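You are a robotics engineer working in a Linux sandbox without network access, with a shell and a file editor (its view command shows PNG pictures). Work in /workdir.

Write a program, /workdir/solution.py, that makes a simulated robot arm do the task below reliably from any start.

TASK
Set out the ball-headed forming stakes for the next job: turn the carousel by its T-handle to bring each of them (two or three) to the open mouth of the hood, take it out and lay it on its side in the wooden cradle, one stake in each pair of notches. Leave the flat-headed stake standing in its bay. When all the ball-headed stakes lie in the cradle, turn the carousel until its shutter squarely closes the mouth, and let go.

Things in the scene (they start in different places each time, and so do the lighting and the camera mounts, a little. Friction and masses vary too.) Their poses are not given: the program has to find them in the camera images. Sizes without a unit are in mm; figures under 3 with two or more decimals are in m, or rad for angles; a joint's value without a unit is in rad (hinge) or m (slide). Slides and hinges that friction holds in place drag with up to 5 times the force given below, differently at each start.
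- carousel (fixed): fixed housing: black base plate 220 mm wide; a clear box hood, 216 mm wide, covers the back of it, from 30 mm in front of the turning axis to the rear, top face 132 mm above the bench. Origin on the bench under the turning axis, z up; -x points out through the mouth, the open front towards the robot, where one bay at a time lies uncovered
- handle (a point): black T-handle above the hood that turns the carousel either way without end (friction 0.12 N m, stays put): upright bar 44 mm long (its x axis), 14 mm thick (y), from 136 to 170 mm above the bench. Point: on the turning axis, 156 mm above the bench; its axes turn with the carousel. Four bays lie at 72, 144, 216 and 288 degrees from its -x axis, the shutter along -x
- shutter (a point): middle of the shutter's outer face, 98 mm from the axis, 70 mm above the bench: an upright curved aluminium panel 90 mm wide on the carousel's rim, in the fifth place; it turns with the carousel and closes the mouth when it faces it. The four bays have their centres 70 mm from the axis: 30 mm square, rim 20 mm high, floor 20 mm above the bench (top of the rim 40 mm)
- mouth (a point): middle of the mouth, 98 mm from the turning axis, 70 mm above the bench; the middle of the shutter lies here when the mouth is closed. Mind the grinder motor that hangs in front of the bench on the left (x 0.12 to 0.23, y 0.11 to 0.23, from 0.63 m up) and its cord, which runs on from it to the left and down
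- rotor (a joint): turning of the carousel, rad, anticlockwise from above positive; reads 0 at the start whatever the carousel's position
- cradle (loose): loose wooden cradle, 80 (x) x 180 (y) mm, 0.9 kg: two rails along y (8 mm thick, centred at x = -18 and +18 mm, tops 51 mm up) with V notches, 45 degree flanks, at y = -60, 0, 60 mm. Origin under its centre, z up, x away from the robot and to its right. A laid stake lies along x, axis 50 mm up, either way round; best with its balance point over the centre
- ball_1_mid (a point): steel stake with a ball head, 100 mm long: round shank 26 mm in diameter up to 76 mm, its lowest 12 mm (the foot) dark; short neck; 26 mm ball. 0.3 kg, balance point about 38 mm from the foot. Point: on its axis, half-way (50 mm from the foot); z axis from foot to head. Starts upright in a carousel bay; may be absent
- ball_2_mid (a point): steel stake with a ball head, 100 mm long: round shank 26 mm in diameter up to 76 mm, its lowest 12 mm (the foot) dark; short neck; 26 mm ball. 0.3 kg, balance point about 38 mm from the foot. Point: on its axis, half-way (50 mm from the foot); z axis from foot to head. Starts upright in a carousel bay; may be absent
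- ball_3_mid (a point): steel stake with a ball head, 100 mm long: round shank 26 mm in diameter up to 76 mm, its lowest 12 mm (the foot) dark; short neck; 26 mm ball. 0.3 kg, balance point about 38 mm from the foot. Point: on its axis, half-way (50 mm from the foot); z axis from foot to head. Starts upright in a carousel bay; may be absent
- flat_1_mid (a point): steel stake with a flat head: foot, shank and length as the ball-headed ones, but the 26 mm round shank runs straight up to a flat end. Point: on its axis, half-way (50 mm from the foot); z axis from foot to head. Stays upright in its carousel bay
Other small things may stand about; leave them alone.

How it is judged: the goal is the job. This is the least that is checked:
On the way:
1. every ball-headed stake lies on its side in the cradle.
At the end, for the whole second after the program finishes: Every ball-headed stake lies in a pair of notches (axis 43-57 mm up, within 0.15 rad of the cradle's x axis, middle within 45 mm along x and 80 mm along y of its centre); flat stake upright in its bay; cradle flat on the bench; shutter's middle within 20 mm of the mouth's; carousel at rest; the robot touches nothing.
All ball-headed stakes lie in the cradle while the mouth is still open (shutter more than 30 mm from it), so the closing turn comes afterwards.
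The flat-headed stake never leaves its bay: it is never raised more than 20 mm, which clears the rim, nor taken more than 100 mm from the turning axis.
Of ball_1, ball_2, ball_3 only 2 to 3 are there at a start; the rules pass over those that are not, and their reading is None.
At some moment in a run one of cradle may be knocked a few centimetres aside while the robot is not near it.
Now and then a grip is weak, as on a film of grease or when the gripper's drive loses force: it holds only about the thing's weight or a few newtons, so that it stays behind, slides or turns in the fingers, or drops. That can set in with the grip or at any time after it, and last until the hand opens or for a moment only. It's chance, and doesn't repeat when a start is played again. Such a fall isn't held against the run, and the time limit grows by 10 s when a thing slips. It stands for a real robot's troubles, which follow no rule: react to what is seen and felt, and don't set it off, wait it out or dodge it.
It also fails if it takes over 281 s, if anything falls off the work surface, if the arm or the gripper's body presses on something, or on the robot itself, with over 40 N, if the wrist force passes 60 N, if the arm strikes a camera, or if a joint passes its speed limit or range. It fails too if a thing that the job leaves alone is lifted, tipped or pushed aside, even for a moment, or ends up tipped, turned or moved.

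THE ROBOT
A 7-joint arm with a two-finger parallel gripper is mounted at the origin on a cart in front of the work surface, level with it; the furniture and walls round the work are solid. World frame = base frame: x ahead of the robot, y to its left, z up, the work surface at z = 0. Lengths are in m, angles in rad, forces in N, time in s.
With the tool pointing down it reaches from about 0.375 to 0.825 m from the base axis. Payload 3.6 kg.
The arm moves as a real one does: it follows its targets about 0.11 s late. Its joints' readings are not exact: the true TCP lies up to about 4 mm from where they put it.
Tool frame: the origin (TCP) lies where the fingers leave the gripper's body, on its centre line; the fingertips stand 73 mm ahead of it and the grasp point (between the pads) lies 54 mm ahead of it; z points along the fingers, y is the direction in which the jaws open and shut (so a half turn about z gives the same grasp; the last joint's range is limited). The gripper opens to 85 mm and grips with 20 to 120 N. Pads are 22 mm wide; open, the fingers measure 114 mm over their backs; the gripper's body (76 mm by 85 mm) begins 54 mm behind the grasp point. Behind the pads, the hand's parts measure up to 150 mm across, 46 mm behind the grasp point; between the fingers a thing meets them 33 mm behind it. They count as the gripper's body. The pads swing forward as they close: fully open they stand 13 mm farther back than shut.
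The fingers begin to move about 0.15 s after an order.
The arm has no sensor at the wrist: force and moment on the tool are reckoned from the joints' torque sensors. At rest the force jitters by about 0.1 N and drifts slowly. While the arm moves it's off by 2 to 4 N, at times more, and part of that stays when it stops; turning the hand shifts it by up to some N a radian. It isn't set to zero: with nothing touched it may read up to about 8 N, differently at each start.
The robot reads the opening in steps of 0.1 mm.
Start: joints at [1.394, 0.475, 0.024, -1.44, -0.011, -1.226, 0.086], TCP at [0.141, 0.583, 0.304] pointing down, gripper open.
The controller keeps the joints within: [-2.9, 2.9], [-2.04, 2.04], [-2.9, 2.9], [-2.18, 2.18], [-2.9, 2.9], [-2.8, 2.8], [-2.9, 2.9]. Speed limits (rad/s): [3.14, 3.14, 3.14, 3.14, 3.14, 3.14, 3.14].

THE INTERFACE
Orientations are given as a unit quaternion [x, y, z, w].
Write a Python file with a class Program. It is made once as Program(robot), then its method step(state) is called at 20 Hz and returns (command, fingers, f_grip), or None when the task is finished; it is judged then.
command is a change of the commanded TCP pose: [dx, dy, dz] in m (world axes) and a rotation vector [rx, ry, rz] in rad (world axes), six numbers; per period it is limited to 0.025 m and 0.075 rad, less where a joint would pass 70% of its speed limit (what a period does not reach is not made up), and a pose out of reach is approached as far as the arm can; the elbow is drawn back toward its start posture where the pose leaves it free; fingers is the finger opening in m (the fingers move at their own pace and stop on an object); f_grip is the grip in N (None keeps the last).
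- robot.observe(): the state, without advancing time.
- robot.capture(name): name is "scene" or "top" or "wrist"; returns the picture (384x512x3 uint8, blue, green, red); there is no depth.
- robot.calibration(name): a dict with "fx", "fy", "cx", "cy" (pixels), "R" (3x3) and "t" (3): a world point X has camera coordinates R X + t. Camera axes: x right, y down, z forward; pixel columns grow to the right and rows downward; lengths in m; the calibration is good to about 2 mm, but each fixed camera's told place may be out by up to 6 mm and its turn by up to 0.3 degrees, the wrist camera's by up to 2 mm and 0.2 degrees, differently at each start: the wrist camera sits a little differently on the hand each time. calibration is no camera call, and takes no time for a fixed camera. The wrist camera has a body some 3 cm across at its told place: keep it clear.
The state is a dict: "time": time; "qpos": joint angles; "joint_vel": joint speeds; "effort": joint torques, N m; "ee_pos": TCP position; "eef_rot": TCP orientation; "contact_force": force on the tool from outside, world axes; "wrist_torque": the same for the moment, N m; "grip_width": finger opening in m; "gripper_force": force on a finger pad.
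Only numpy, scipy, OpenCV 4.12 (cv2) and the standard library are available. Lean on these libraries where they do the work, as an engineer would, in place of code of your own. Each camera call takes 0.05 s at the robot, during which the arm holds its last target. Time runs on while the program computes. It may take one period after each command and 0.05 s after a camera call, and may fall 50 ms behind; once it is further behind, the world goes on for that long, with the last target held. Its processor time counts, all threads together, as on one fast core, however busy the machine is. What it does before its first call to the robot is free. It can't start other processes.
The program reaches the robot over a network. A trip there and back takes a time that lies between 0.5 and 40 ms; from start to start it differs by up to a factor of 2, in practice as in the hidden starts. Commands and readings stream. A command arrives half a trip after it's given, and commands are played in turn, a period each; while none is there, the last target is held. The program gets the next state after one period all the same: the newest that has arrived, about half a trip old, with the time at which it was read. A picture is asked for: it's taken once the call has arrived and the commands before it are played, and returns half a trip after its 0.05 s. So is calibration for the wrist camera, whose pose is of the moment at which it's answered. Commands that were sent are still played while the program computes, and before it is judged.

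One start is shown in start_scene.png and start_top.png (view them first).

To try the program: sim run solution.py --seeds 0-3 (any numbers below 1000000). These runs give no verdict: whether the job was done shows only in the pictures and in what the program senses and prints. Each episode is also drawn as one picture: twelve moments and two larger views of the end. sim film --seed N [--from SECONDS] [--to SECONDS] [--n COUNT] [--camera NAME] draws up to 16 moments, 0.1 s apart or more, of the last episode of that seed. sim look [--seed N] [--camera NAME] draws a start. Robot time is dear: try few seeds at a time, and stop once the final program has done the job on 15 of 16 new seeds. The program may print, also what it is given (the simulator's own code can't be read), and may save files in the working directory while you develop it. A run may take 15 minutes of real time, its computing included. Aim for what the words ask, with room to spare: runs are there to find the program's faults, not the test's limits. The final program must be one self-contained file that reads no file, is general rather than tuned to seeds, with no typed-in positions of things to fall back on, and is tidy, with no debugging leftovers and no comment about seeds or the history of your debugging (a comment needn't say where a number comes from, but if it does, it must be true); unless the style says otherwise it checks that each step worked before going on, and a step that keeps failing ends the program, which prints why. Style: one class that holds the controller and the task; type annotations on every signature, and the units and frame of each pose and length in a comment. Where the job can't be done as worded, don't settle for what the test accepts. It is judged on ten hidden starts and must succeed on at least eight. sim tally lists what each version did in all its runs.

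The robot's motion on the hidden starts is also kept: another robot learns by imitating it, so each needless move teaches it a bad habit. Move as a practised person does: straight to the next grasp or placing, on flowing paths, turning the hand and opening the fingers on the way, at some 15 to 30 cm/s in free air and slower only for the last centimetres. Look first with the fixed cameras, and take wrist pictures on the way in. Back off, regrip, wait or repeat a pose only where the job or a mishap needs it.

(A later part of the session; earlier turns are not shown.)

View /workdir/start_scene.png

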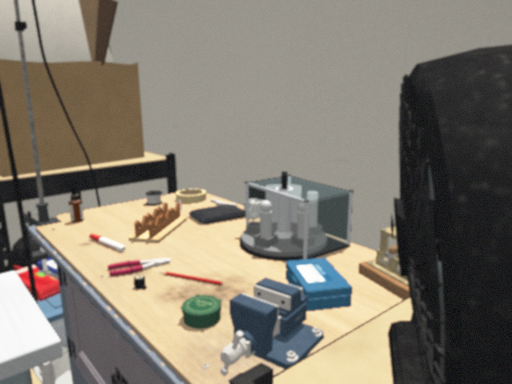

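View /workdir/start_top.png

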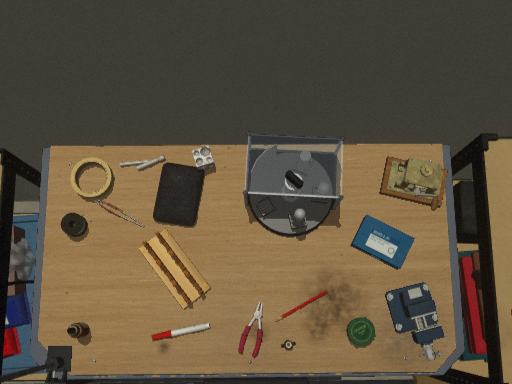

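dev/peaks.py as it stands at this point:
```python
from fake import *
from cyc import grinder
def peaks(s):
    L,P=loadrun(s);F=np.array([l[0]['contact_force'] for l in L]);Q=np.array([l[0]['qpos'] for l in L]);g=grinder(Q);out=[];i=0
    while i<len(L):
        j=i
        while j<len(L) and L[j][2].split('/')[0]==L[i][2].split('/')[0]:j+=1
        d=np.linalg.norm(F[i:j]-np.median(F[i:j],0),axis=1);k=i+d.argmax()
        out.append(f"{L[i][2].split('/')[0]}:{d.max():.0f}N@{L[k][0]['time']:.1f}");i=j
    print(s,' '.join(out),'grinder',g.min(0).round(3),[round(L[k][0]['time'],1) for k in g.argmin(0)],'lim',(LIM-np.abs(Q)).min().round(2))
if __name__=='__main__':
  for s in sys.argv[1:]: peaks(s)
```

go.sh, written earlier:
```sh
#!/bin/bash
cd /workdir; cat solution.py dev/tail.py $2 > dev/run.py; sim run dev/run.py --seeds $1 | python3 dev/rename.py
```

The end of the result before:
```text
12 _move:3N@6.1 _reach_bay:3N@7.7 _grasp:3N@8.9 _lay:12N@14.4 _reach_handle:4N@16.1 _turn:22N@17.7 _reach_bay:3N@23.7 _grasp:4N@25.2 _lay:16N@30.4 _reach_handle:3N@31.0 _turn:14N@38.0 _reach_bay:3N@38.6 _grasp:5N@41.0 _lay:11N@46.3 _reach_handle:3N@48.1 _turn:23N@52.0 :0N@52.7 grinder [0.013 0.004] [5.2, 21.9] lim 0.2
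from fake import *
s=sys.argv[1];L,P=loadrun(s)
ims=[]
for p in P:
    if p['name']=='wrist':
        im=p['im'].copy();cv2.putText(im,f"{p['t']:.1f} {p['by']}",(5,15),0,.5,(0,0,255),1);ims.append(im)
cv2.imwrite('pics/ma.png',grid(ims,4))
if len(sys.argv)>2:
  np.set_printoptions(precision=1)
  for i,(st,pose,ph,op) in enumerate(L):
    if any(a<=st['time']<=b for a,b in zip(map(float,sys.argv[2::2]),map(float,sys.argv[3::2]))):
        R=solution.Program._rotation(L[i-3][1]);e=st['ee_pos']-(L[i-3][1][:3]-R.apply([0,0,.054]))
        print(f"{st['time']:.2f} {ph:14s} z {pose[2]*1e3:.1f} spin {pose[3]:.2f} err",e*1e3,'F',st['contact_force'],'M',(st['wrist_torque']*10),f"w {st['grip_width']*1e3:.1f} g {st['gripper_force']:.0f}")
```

```bash
cd /workdir && export OMP_NUM_THREADS=1 && dev/go.sh 13 dev/f1.py; python3 dev/peaks.py 13
```

```text
seed 13: ran (64.68 s, 0.61 s of it while the program computed)
  peaks (forces smoothed over 0.04 s; joint_speed as a share of its limit): {'wrist_N': 12.87, 'joint_speed': 0.57}
  printed:
    /workdir/data/run_1799226376922697267.pkl
       cradle(2,2,0.01) [0.0_move] car(-0,-3,0.00) p[0, 91, 100, 100] [6.6_reach_bay] bay4(29,32|1mm) [7.8_grasp] [8.8_lay]
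    9.8 s: a stake is neither in the fingers nor in its notches
       [9.8_fetch] cradle(0,0,0.00) bay4(29,33|1mm) [13.3_lay] steel(1,-1,-0.03|0.70) cradle(0,-3,0.01) steel(3,-0,0.00|0.91)
       [18.9_reach_handle] car(-2,-2,-0.03) p[0, 99, 100, 100] [20.7_turn]
    22.9 s: the handle does not follow the fingers
       car(-1,-1,0.09) p[0, 100, 100, 100] [29.2_reach_bay] bay2(29,25|3mm) [30.8_grasp] [31.8_lay] steel(5,-26,-0.03|0.19)
    35.7 s: the stake has shifted in the fingers
       [35.7_put_down] steel(-4,0,-0.03|0.78) steel(-3,5,0.03|0.60) steel(10,9,0.05|0.43) steel(-5,14,-0.03|0.39) steel(3,0,0.01|0.85) [43.7_lay] steel(-1,-0,-0.03|0.70) cradle(1,1,0.01) steel(1,-1,0.00|0.95)
       [46.8_reach_handle] car(1,1,-0.01) p[0, 100, 100, 100] [48.7_turn] [52.1_reach_bay] bay3(27,34|3mm) [54.2_grasp] [55.2_lay]
    58.3 s: a stake is neither in the fingers nor in its notches
       [58.3_fetch] cradle(5,-7,0.00) bay3(-11,8|5mm)
    63.3 s: stopped: the stake that got away neither lies on the bench nor stands in its bay
seed 13 drawn, picture: /workdir/pics/film_44_13.png
1 run
13 _move:4N@4.9 _reach_bay:3N@7.7 _grasp:3N@8.8 _lay:4N@8.9 _fetch:3N@12.8 _lay:17N@18.8 _reach_handle:3N@20.2 _turn:26N@21.7 _reach_bay:4N@29.4 _grasp:4N@31.7 _lay:6N@31.8 _put_down:6N@43.6 _lay:9N@46.7 _reach_handle:4N@47.1 _turn:15N@49.7 _reach_bay:4N@53.8 _grasp:4N@55.1 _lay:5N@55.5 _fetch:3N@63.2 :0N@63.3 grinder [0.013 0.006] [5.2, 28.6] lim 0.2
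```

```bash
cd /workdir && sim film --seed 13 --from 57.2 --to 63.3 --n 12 --camera top; sim film --seed 13 --from 57.2 --to 60 --n 12 --camera scene
```

View /workdir/pics/film_44_13.png

```text
picture: /workdir/pics/part_11_13.png
picture: /workdir/pics/part_12_13.png
```

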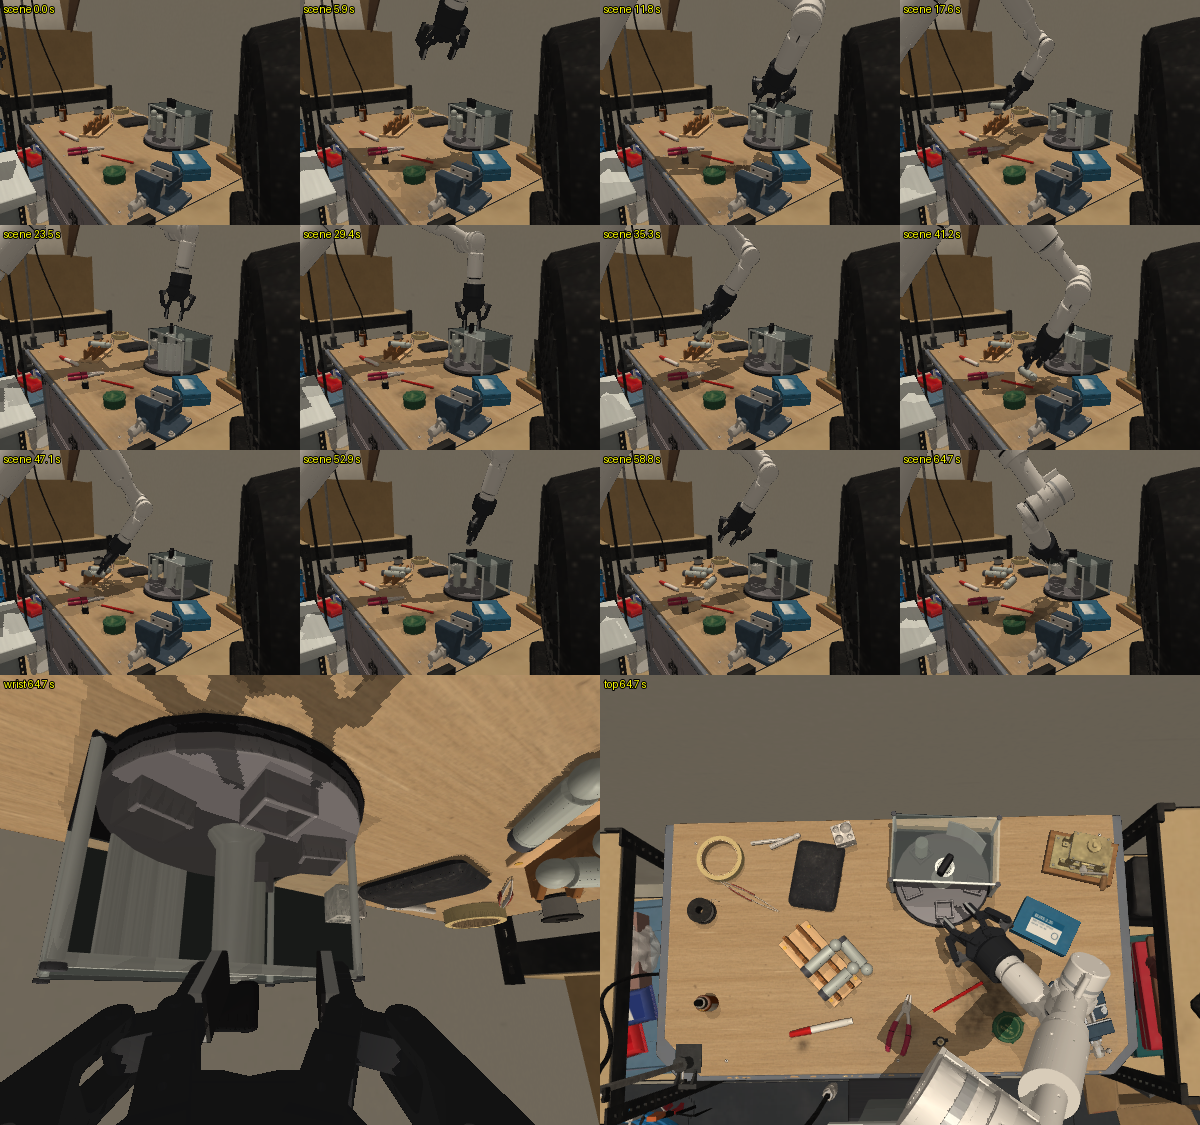

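```bash
cd /workdir && sim run solution.py --seeds 110-113; cat dev/ends.py; python3 dev/ends.py 110 111 112 113
```

```text
seed 110: ran (45.13 s, 0.36 s of it while the program computed)
  peaks (forces smoothed over 0.04 s; joint_speed as a share of its limit): {'wrist_N': 24.24, 'joint_speed': 0.44}
  printed:
    43.7 s: done: 2 stakes laid, the mouth is closed
seed 111: ran (42.22 s, 0.34 s of it while the program computed)
  peaks (forces smoothed over 0.04 s; joint_speed as a share of its limit): {'wrist_N': 21.21, 'joint_speed': 0.44}
  printed:
    40.7 s: stopped: the cradle is not to be seen
seed 112: ran (41.21 s, 0.34 s of it while the program computed)
  peaks (forces smoothed over 0.04 s; joint_speed as a share of its limit): {'wrist_N': 14.31, 'joint_speed': 0.53}
  printed:
    39.7 s: done: 2 stakes laid, the mouth is closed
seed 113: ran (42.73 s, 0.37 s of it while the program computed)
  peaks (forces smoothed over 0.04 s; joint_speed as a share of its limit): {'wrist_N': 19.07, 'joint_speed': 0.5}
  printed:
    41.3 s: done: 2 stakes laid, the mouth is closed
seed 110 drawn, picture: /workdir/pics/film_48_110.png
seed 111 drawn, picture: /workdir/pics/film_48_111.png
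seed 112 drawn, picture: /workdir/pics/film_48_112.png
seed 113 drawn, picture: /workdir/pics/film_48_113.png
4 run
import sys,cv2,glob,numpy as np
from geo import grid
ims=[]
for s in sys.argv[1:]:
    f=max(glob.glob(f'/workdir/pics/film_*_{s}.png'),key=lambda f:int(f.split('_')[1]));im=cv2.imread(f);H=im.shape[0]
    o=np.hstack([im[H-420:H-90,90:500],im[H-330:H-90,750:930].repeat(11,0)[::8][:330].repeat(11,1)[:,::8],cv2.resize(im[550:610,970:1040],None,fx=5.5,fy=5.5,interpolation=cv2.INTER_CUBIC)]);cv2.putText(o,s,(5,30),0,1,(0,0,255),2);ims.append(o)
cv2.imwrite('/workdir/pics/ma.png',grid(ims,2))
```

View /workdir/pics/film_48_111.png

View /workdir/pics/ma.png

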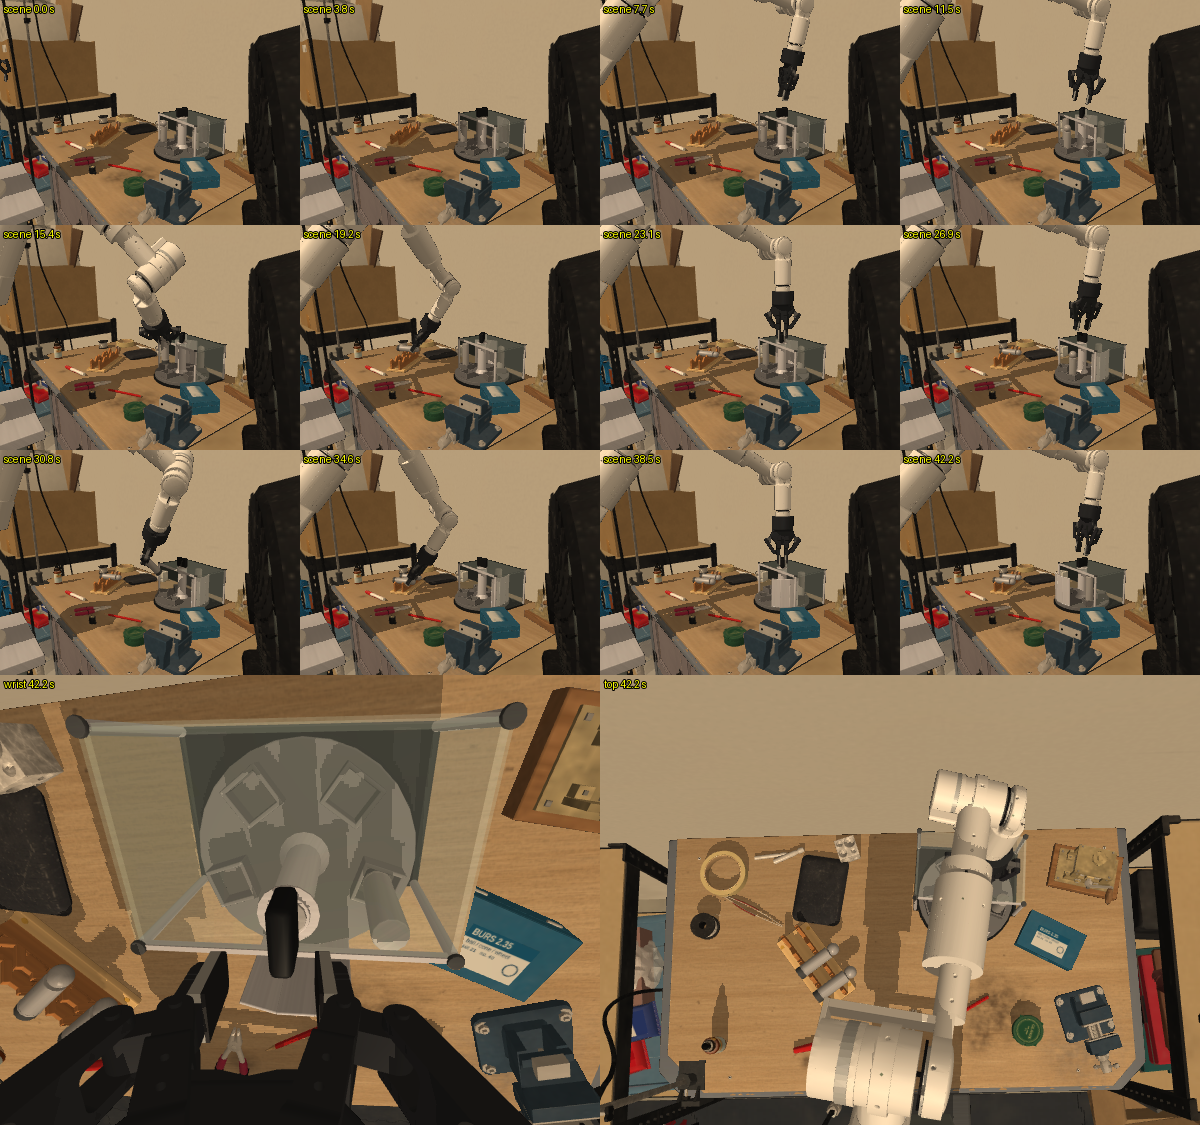

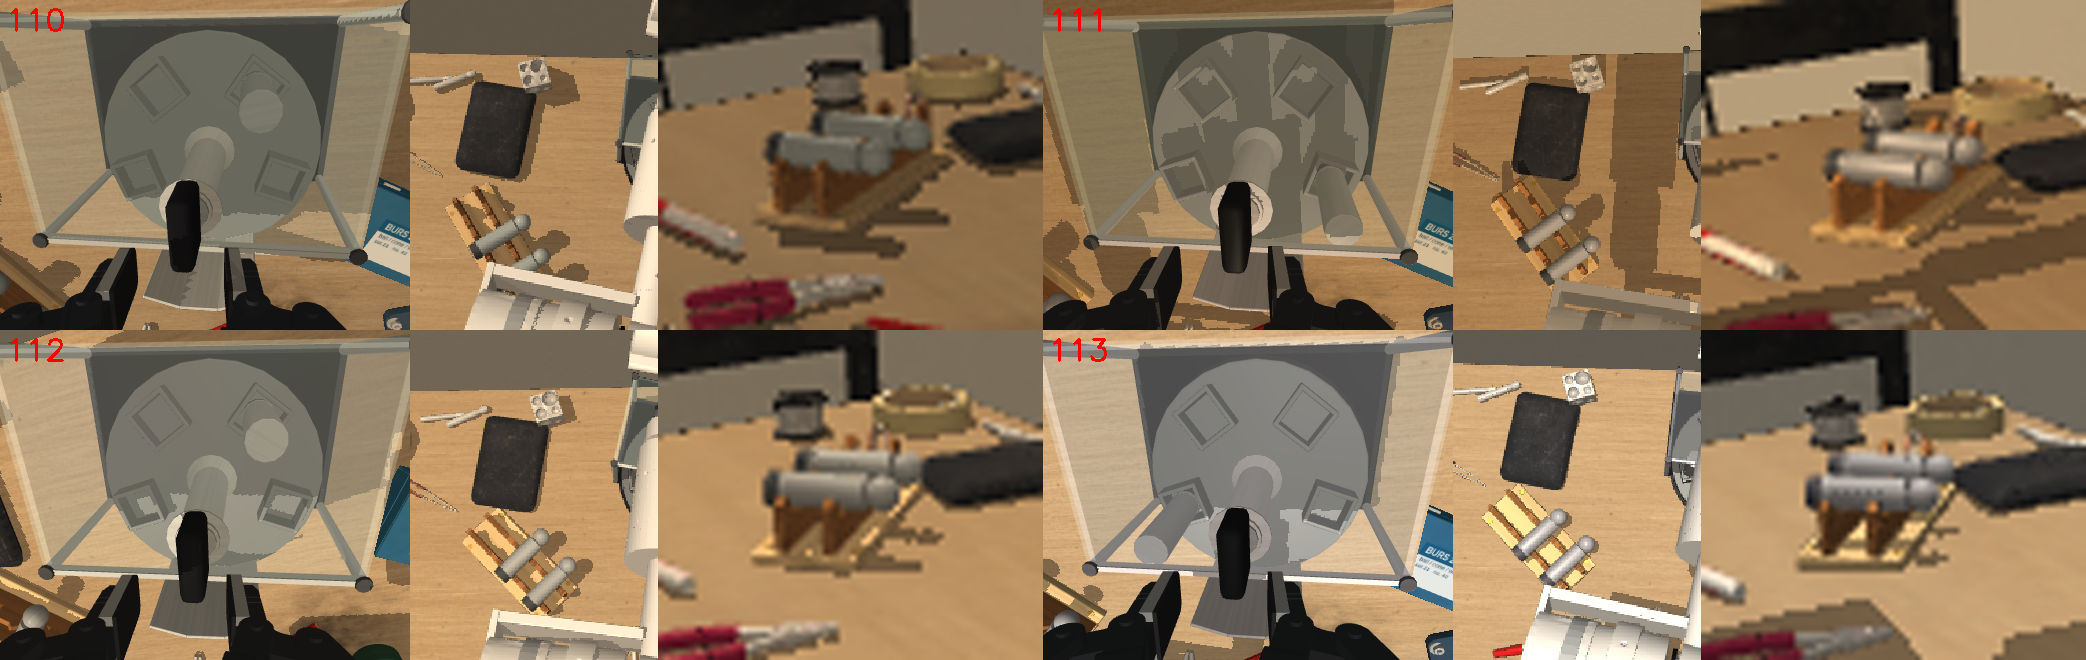

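```bash
cd /workdir && export OMP_NUM_THREADS=1 && ls data | head -100 | tr '\n' ' '; cat dev/fake.py; dev/go.sh 111
```

```text
cls.pkl kin0.pkl kinb0.pkl look0.pkl probe0.pkl probe1.pkl probe10.pkl probe11.pkl probe2.pkl probe3.pkl probe4.pkl probe5.pkl probe6.pkl probe7.pkl probe8.pkl probe9.pkl run0.pkl run1.pkl run108.pkl run11.pkl run12.pkl run13.pkl run2.pkl run3.pkl run4.pkl run5.pkl run6.pkl run7.pkl run8.pkl v1 import sys;sys.path.insert(0,'/workdir')
from geo import *
import solution,importlib
def loadrun(s):
    f=open(f'/workdir/data/run{s}.pkl','rb');L=[];P=[]
    while True:
        try:k,v=pickle.load(f)
        except Exception:break
        (L if k=='st' else P).append(v)
    return L,P
class Fake:
    def __init__(s,d): s.d=d
    def capture(s,n): return s.d[n][0]
    def calibration(s,n): return s.d[n][1]
    def observe(s): return s.d['st']
def mkview(p):
    P=solution.Program(Fake({'top':(p['im'],p['k']),'st':p['st']}));return dict(P._view('top'),last_row=245 if p['name']=='wrist' else 384)
if __name__=='__main__':
  import time
  for s in range(12):
    d=load(f'probe{s}');P=solution.Program(Fake(d));P.state=d['st'];t=time.time();P._survey();print(s,round(time.time()-t,2),P.carousel,round(P.hood_yaw,3),P.cradle,P._find_cradle(P._view('top'))[1],P.evidence[1:].T.round().tolist(),P._balls(),P._plan(),P.pose[3])
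seed 111: ran (42.04 s, 0.42 s of it while the program computed)
  peaks (forces smoothed over 0.04 s; joint_speed as a share of its limit): {'wrist_N': 18.37, 'joint_speed': 0.44}
  printed:
    /workdir/data/run_1799226613703098867.pkl
       cradle(2,2,0.04) [0.0_move] car(5,5,0.00) p[0, 100, 4, 100] [6.6_reach_handle] car(-4,-1,0.00) p[0, 100, 4, 100] [7.9_turn] [10.9_reach_bay] bay2(14,14|4mm) [13.8_grasp] [14.8_lay] steel(2,-1,-0.03|0.75) cradle(1,2,0.00) steel(3,-1,0.01|0.88)
       [20.2_reach_handle] car(-0,-2,-0.06) p[0, 100, 0, 100] [22.1_turn] [26.5_reach_bay] bay4(7,20|4mm) [28.1_grasp] [29.1_lay] steel(1,-2,-0.01|0.74) cradle(27,21,0.01) steel(6,-5,0.06|0.90)
       [34.4_reach_handle] car(1,-1,0.00) p[0, 100, 0, 100] [36.2_turn] car(-2,2,0.00) p[0, 100, 0, 100]
    40.6 s: stopped: the cradle is not to be seen
seed 111 drawn, picture: /workdir/pics/film_49_111.png
1 run
```

```bash
cd /workdir/dev && export OMP_NUM_THREADS=1 && cat > /tmp/m.py <<'E'
import sys;sys.path.insert(0,'/workdir/dev')
from fake import *
ims=[]
for s in [111,12,108,13,11,4,5,7,1,3,6]:
    L,P=loadrun(s)
    for p in P:
        if p['by'] in('_lay','_job','_fetch','_fill_notches') or (p['name']=='top'):
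            G=solution.Program(None);v=mkview(p);G.filled=p['filled'];G.cradle=p['cradle']
            t=G._tint(v,0);w=(t>.25)&(v['grey']>25);r=G._tint(v,1)
            o=[G._sample(v,v['wood'],G._place(G.cradle[None],G._along_notch(n,[.002,.006]))).mean() for n in G.filled]
            print(s,p['name'],p['by'],round(p['t']),'wood pct',np.percentile(t[w],[10,50,90]).round(2),'red',np.percentile(r[w],[10,30,50,90]).round(2),'steel',np.round(o,2))
            if s==111: ims+=[p['im'],cv2.cvtColor(np.uint8(127+127*G._rail_map(v)),8),cv2.cvtColor(np.uint8(np.clip(t*255,0,255)),8)]
cv2.imwrite('/workdir/pics/ma.png',grid(ims,6)[::1,::1])
E
python3 /tmp/m.py
```

View /workdir/pics/ma.png

```text
111 top _survey 0 wood pct [0.35 0.54 0.85] red [0.1  0.1  0.19 0.3 ] steel []
111 wrist _lay 19 wood pct [0.51 0.65 0.69] red [0.19 0.23 0.24 0.25] steel []
111 wrist _lay 20 wood pct [0.6  0.65 0.88] red [0.23 0.24 0.24 0.34] steel []
111 wrist _lay 33 wood pct [0.56 0.64 0.71] red [0.22 0.23 0.24 0.26] steel [0.6]
111 wrist _lay 34 wood pct [0.59 0.65 0.75] red [0.22 0.23 0.24 0.27] steel [0.23]
111 top _job 41 wood pct [0.28 0.36 0.86] red [0.09 0.1  0.11 0.3 ] steel [0.36 0.36]
12 top _survey 0 wood pct [0.46 0.64 0.68] red [0.12 0.21 0.22 0.24] steel []
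12 wrist _lay 13 wood pct [0.48 0.52 0.55] red [0.16 0.19 0.19 0.21] steel []
12 wrist _lay 15 wood pct [0.49 0.52 0.86] red [0.15 0.19 0.19 0.36] steel []
12 wrist _lay 29 wood pct [0.48 0.52 0.56] red [0.17 0.19 0.19 0.21] steel [0.03]
12 wrist _lay 31 wood pct [0.48 0.52 0.58] red [0.17 0.19 0.19 0.21] steel [0.03]
12 wrist _lay 45 wood pct [0.49 0.53 0.56] red [0.17 0.19 0.19 0.21] steel [0.03 0.03]
12 wrist _lay 46 wood pct [0.5  0.53 0.57] red [0.16 0.19 0.19 0.21] steel [0.03 0.02]
12 top _job 53 wood pct [0.46 0.65 0.69] red [0.12 0.21 0.22 0.24] steel [0.07 0.03 0.06]
108 top _survey 0 wood pct [0.37 0.42 0.87] red [0.11 0.12 0.14 0.29] steel []
108 top _find_stray 14 wood pct [0.37 0.4  0.86] red [0.11 0.12 0.13 0.29] steel []
108 top _find_stray 14 wood pct [0.37 0.4  0.86] red [0.11 0.12 0.13 0.29] steel []
108 wrist _lay 20 wood pct [0.62 0.67 0.72] red [0.22 0.25 0.26 0.27] steel []
108 wrist _lay 21 wood pct [0.63 0.67 0.88] red [0.22 0.25 0.26 0.35] steel []
108 top _find_stray 34 wood pct [0.37 0.4  0.86] red [0.11 0.12 0.13 0.29] steel [0.6]
108 top _find_stray 35 wood pct [0.37 0.4  0.86] red [0.11 0.12 0.13 0.29] steel [0.6]
108 wrist _lay 40 wood pct [0.61 0.67 0.72] red [0.22 0.25 0.26 0.28] steel [0.6]
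108 wrist _lay 49 wood pct [0.61 0.67 0.72] red [0.22 0.25 0.26 0.28] steel [0.6]
108 wrist _lay 50 wood pct [0.62 0.67 0.8 ] red [0.22 0.25 0.26 0.31] steel [0.6]
13 top _survey 0 wood pct [0.56 0.65 0.7 ] red [0.17 0.21 0.22 0.24] steel []
13 top _fetch 11 wood pct [0.52 0.64 0.69] red [0.16 0.21 0.22 0.24] steel []
13 wrist _lay 17 wood pct [0.48 0.53 0.58] red [0.18 0.19 0.2  0.23] steel []
13 wrist _lay 19 wood pct [0.49 0.53 0.76] red [0.18 0.19 0.2  0.33] steel []
13 wrist _lay 36 wood pct [0.47 0.53 0.58] red [0.18 0.19 0.2  0.22] steel [0.05]
13 wrist _lay 45 wood pct [0.47 0.53 0.57] red [0.18 0.19 0.19 0.21] steel [0.05]
13 wrist _lay 47 wood pct [0.47 0.52 0.62] red [0.18 0.19 0.19 0.26] steel [0.05]
13 top _fetch 60 wood pct [0.52 0.64 0.68] red [0.16 0.21 0.21 0.23] steel [0.09 0.08]
11 top _survey 0 wood pct [0.61 0.68 0.73] red [0.19 0.23 0.24 0.26] steel []
11 top _fetch 16 wood pct [0.6  0.68 0.72] red [0.18 0.23 0.24 0.26] steel []
11 top _fetch 16 wood pct [0.6  0.68 0.72] red [0.18 0.23 0.24 0.26] steel []
11 wrist _lay 23 wood pct [0.53 0.57 0.63] red [0.21 0.22 0.22 0.24] steel []
11 wrist _lay 24 wood pct [0.53 0.57 0.7 ] red [0.21 0.22 0.22 0.27] steel []
11 top _fetch 37 wood pct [0.59 0.68 0.72] red [0.18 0.23 0.24 0.26] steel [0.14]
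11 top _fetch 37 wood pct [0.59 0.68 0.72] red [0.18 0.23 0.24 0.26] steel [0.14]
11 wrist _lay 50 wood pct [0.52 0.56 0.61] red [0.21 0.22 0.22 0.24] steel [0.07]
11 wrist _lay 58 wood pct [0.52 0.56 0.61] red [0.21 0.22 0.22 0.24] steel [0.08]
11 wrist _lay 60 wood pct [0.53 0.56 0.68] red [0.21 0.22 0.22 0.29] steel [0.08]
4 top _survey 0 wood pct [0.26 0.68 0.73] red [0.07 0.2  0.22 0.24] steel []
4 wrist _lay 17 wood pct [0.53 0.57 0.61] red [0.18 0.21 0.21 0.23] steel []
4 top _find_stray 24 wood pct [0.26 0.68 0.72] red [0.07 0.2  0.22 0.24] steel []
4 top _find_stray 24 wood pct [0.26 0.68 0.72] red [0.07 0.2  0.22 0.24] steel []
4 wrist _lay 29 wood pct [0.52 0.57 0.61] red [0.19 0.21 0.21 0.23] steel []
4 wrist _lay 30 wood pct [0.53 0.57 0.67] red [0.17 0.21 0.21 0.24] steel []
4 top _find_stray 42 wood pct [0.26 0.68 0.72] red [0.07 0.2  0.22 0.24] steel [0.11]
4 top _find_stray 42 wood pct [0.26 0.68 0.72] red [0.07 0.2  0.22 0.24] steel [0.11]
4 wrist _lay 56 wood pct [0.52 0.57 0.61] red [0.19 0.21 0.21 0.23] steel [0.06]
4 wrist _lay 57 wood pct [0.52 0.57 0.64] red [0.19 0.21 0.21 0.24] steel [0.06]
5 top _survey 0 wood pct [0.3  0.39 0.8 ] red [0.09 0.1  0.12 0.27] steel []
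5 wrist _lay 13 wood pct [0.56 0.62 0.66] red [0.19 0.22 0.22 0.24] steel []
5 wrist _lay 15 wood pct [0.55 0.6  0.84] red [0.17 0.21 0.22 0.32] steel []
5 wrist _lay 29 wood pct [0.56 0.62 0.66] red [0.2  0.22 0.22 0.24] steel [0.26]
5 wrist _lay 30 wood pct [0.56 0.61 0.73] red [0.18 0.21 0.22 0.28] steel [0.09]
5 wrist _lay 43 wood pct [0.56 0.62 0.66] red [0.19 0.22 0.23 0.24] steel [0.08 0.09]
5 wrist _lay 45 wood pct [0.59 0.63 0.7 ] red [0.2  0.22 0.23 0.25] steel [0.04 0.11]
7 top _survey 0 wood pct [0.48 0.69 0.73] red [0.13 0.23 0.24 0.26] steel []
7 wrist _lay 22 wood pct [0.52 0.57 0.61] red [0.2  0.21 0.22 0.23] steel []
7 wrist _lay 24 wood pct [0.52 0.57 0.93] red [0.19 0.21 0.22 0.38] steel []
7 wrist _lay 37 wood pct [0.53 0.57 0.61] red [0.2  0.21 0.22 0.23] steel [0.08]
7 wrist _lay 39 wood pct [0.53 0.57 0.66] red [0.2  0.21 0.22 0.26] steel [0.08]
1 top _survey 0 wood pct [0.33 0.7  0.84] red [0.09 0.1  0.19 0.28] steel []
1 wrist _lay 18 wood pct [0.56 0.63 0.67] red [0.2  0.23 0.24 0.25] steel []
1 wrist _lay 20 wood pct [0.57 0.63 0.87] red [0.19 0.23 0.24 0.38] steel []
1 wrist _lay 32 wood pct [0.55 0.63 0.66] red [0.19 0.23 0.24 0.25] steel [0.1]
1 wrist _lay 33 wood pct [0.57 0.63 0.71] red [0.2  0.23 0.24 0.26] steel [0.11]
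1 wrist _lay 46 wood pct [0.54 0.63 0.66] red [0.19 0.23 0.24 0.25] steel [0.2  0.26]
1 wrist _lay 48 wood pct [0.58 0.63 0.67] red [0.2  0.23 0.24 0.26] steel [0.07 0.11]
3 top _survey 0 wood pct [0.59 0.66 0.7 ] red [0.19 0.23 0.24 0.25] steel []
3 wrist _lay 21 wood pct [0.5  0.56 0.65] red [0.19 0.2  0.2  0.22] steel []
3 wrist _lay 22 wood pct [0.51 0.55 0.84] red [0.19 0.2  0.2  0.37] steel []
3 wrist _lay 34 wood pct [0.51 0.56 0.6 ] red [0.19 0.2  0.2  0.22] steel [0.06]
3 wrist _lay 36 wood pct [0.51 0.56 0.7 ] red [0.19 0.2  0.2  0.27] steel [0.06]
6 top _survey 0 wood pct [0.45 0.65 0.69] red [0.14 0.23 0.23 0.25] steel []
6 top _find_stray 19 wood pct [0.44 0.64 0.69] red [0.13 0.22 0.23 0.25] steel []
6 wrist _lay 25 wood pct [0.51 0.55 0.59] red [0.18 0.19 0.2  0.21] steel []
6 wrist _lay 26 wood pct [0.52 0.55 0.82] red [0.18 0.19 0.2  0.32] steel []
6 wrist _lay 40 wood pct [0.51 0.55 0.59] red [0.18 0.19 0.2  0.21] steel [0.04]
6 wrist _lay 41 wood pct [0.51 0.55 0.64] red [0.18 0.19 0.2  0.24] steel [0.04]
6 wrist _lay 55 wood pct [0.51 0.55 0.59] red [0.18 0.19 0.2  0.21] steel [0.02 0.03]
6 wrist _lay 57 wood pct [0.52 0.55 0.6 ] red [0.18 0.19 0.2  0.22] steel [0.04 0.02]
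```

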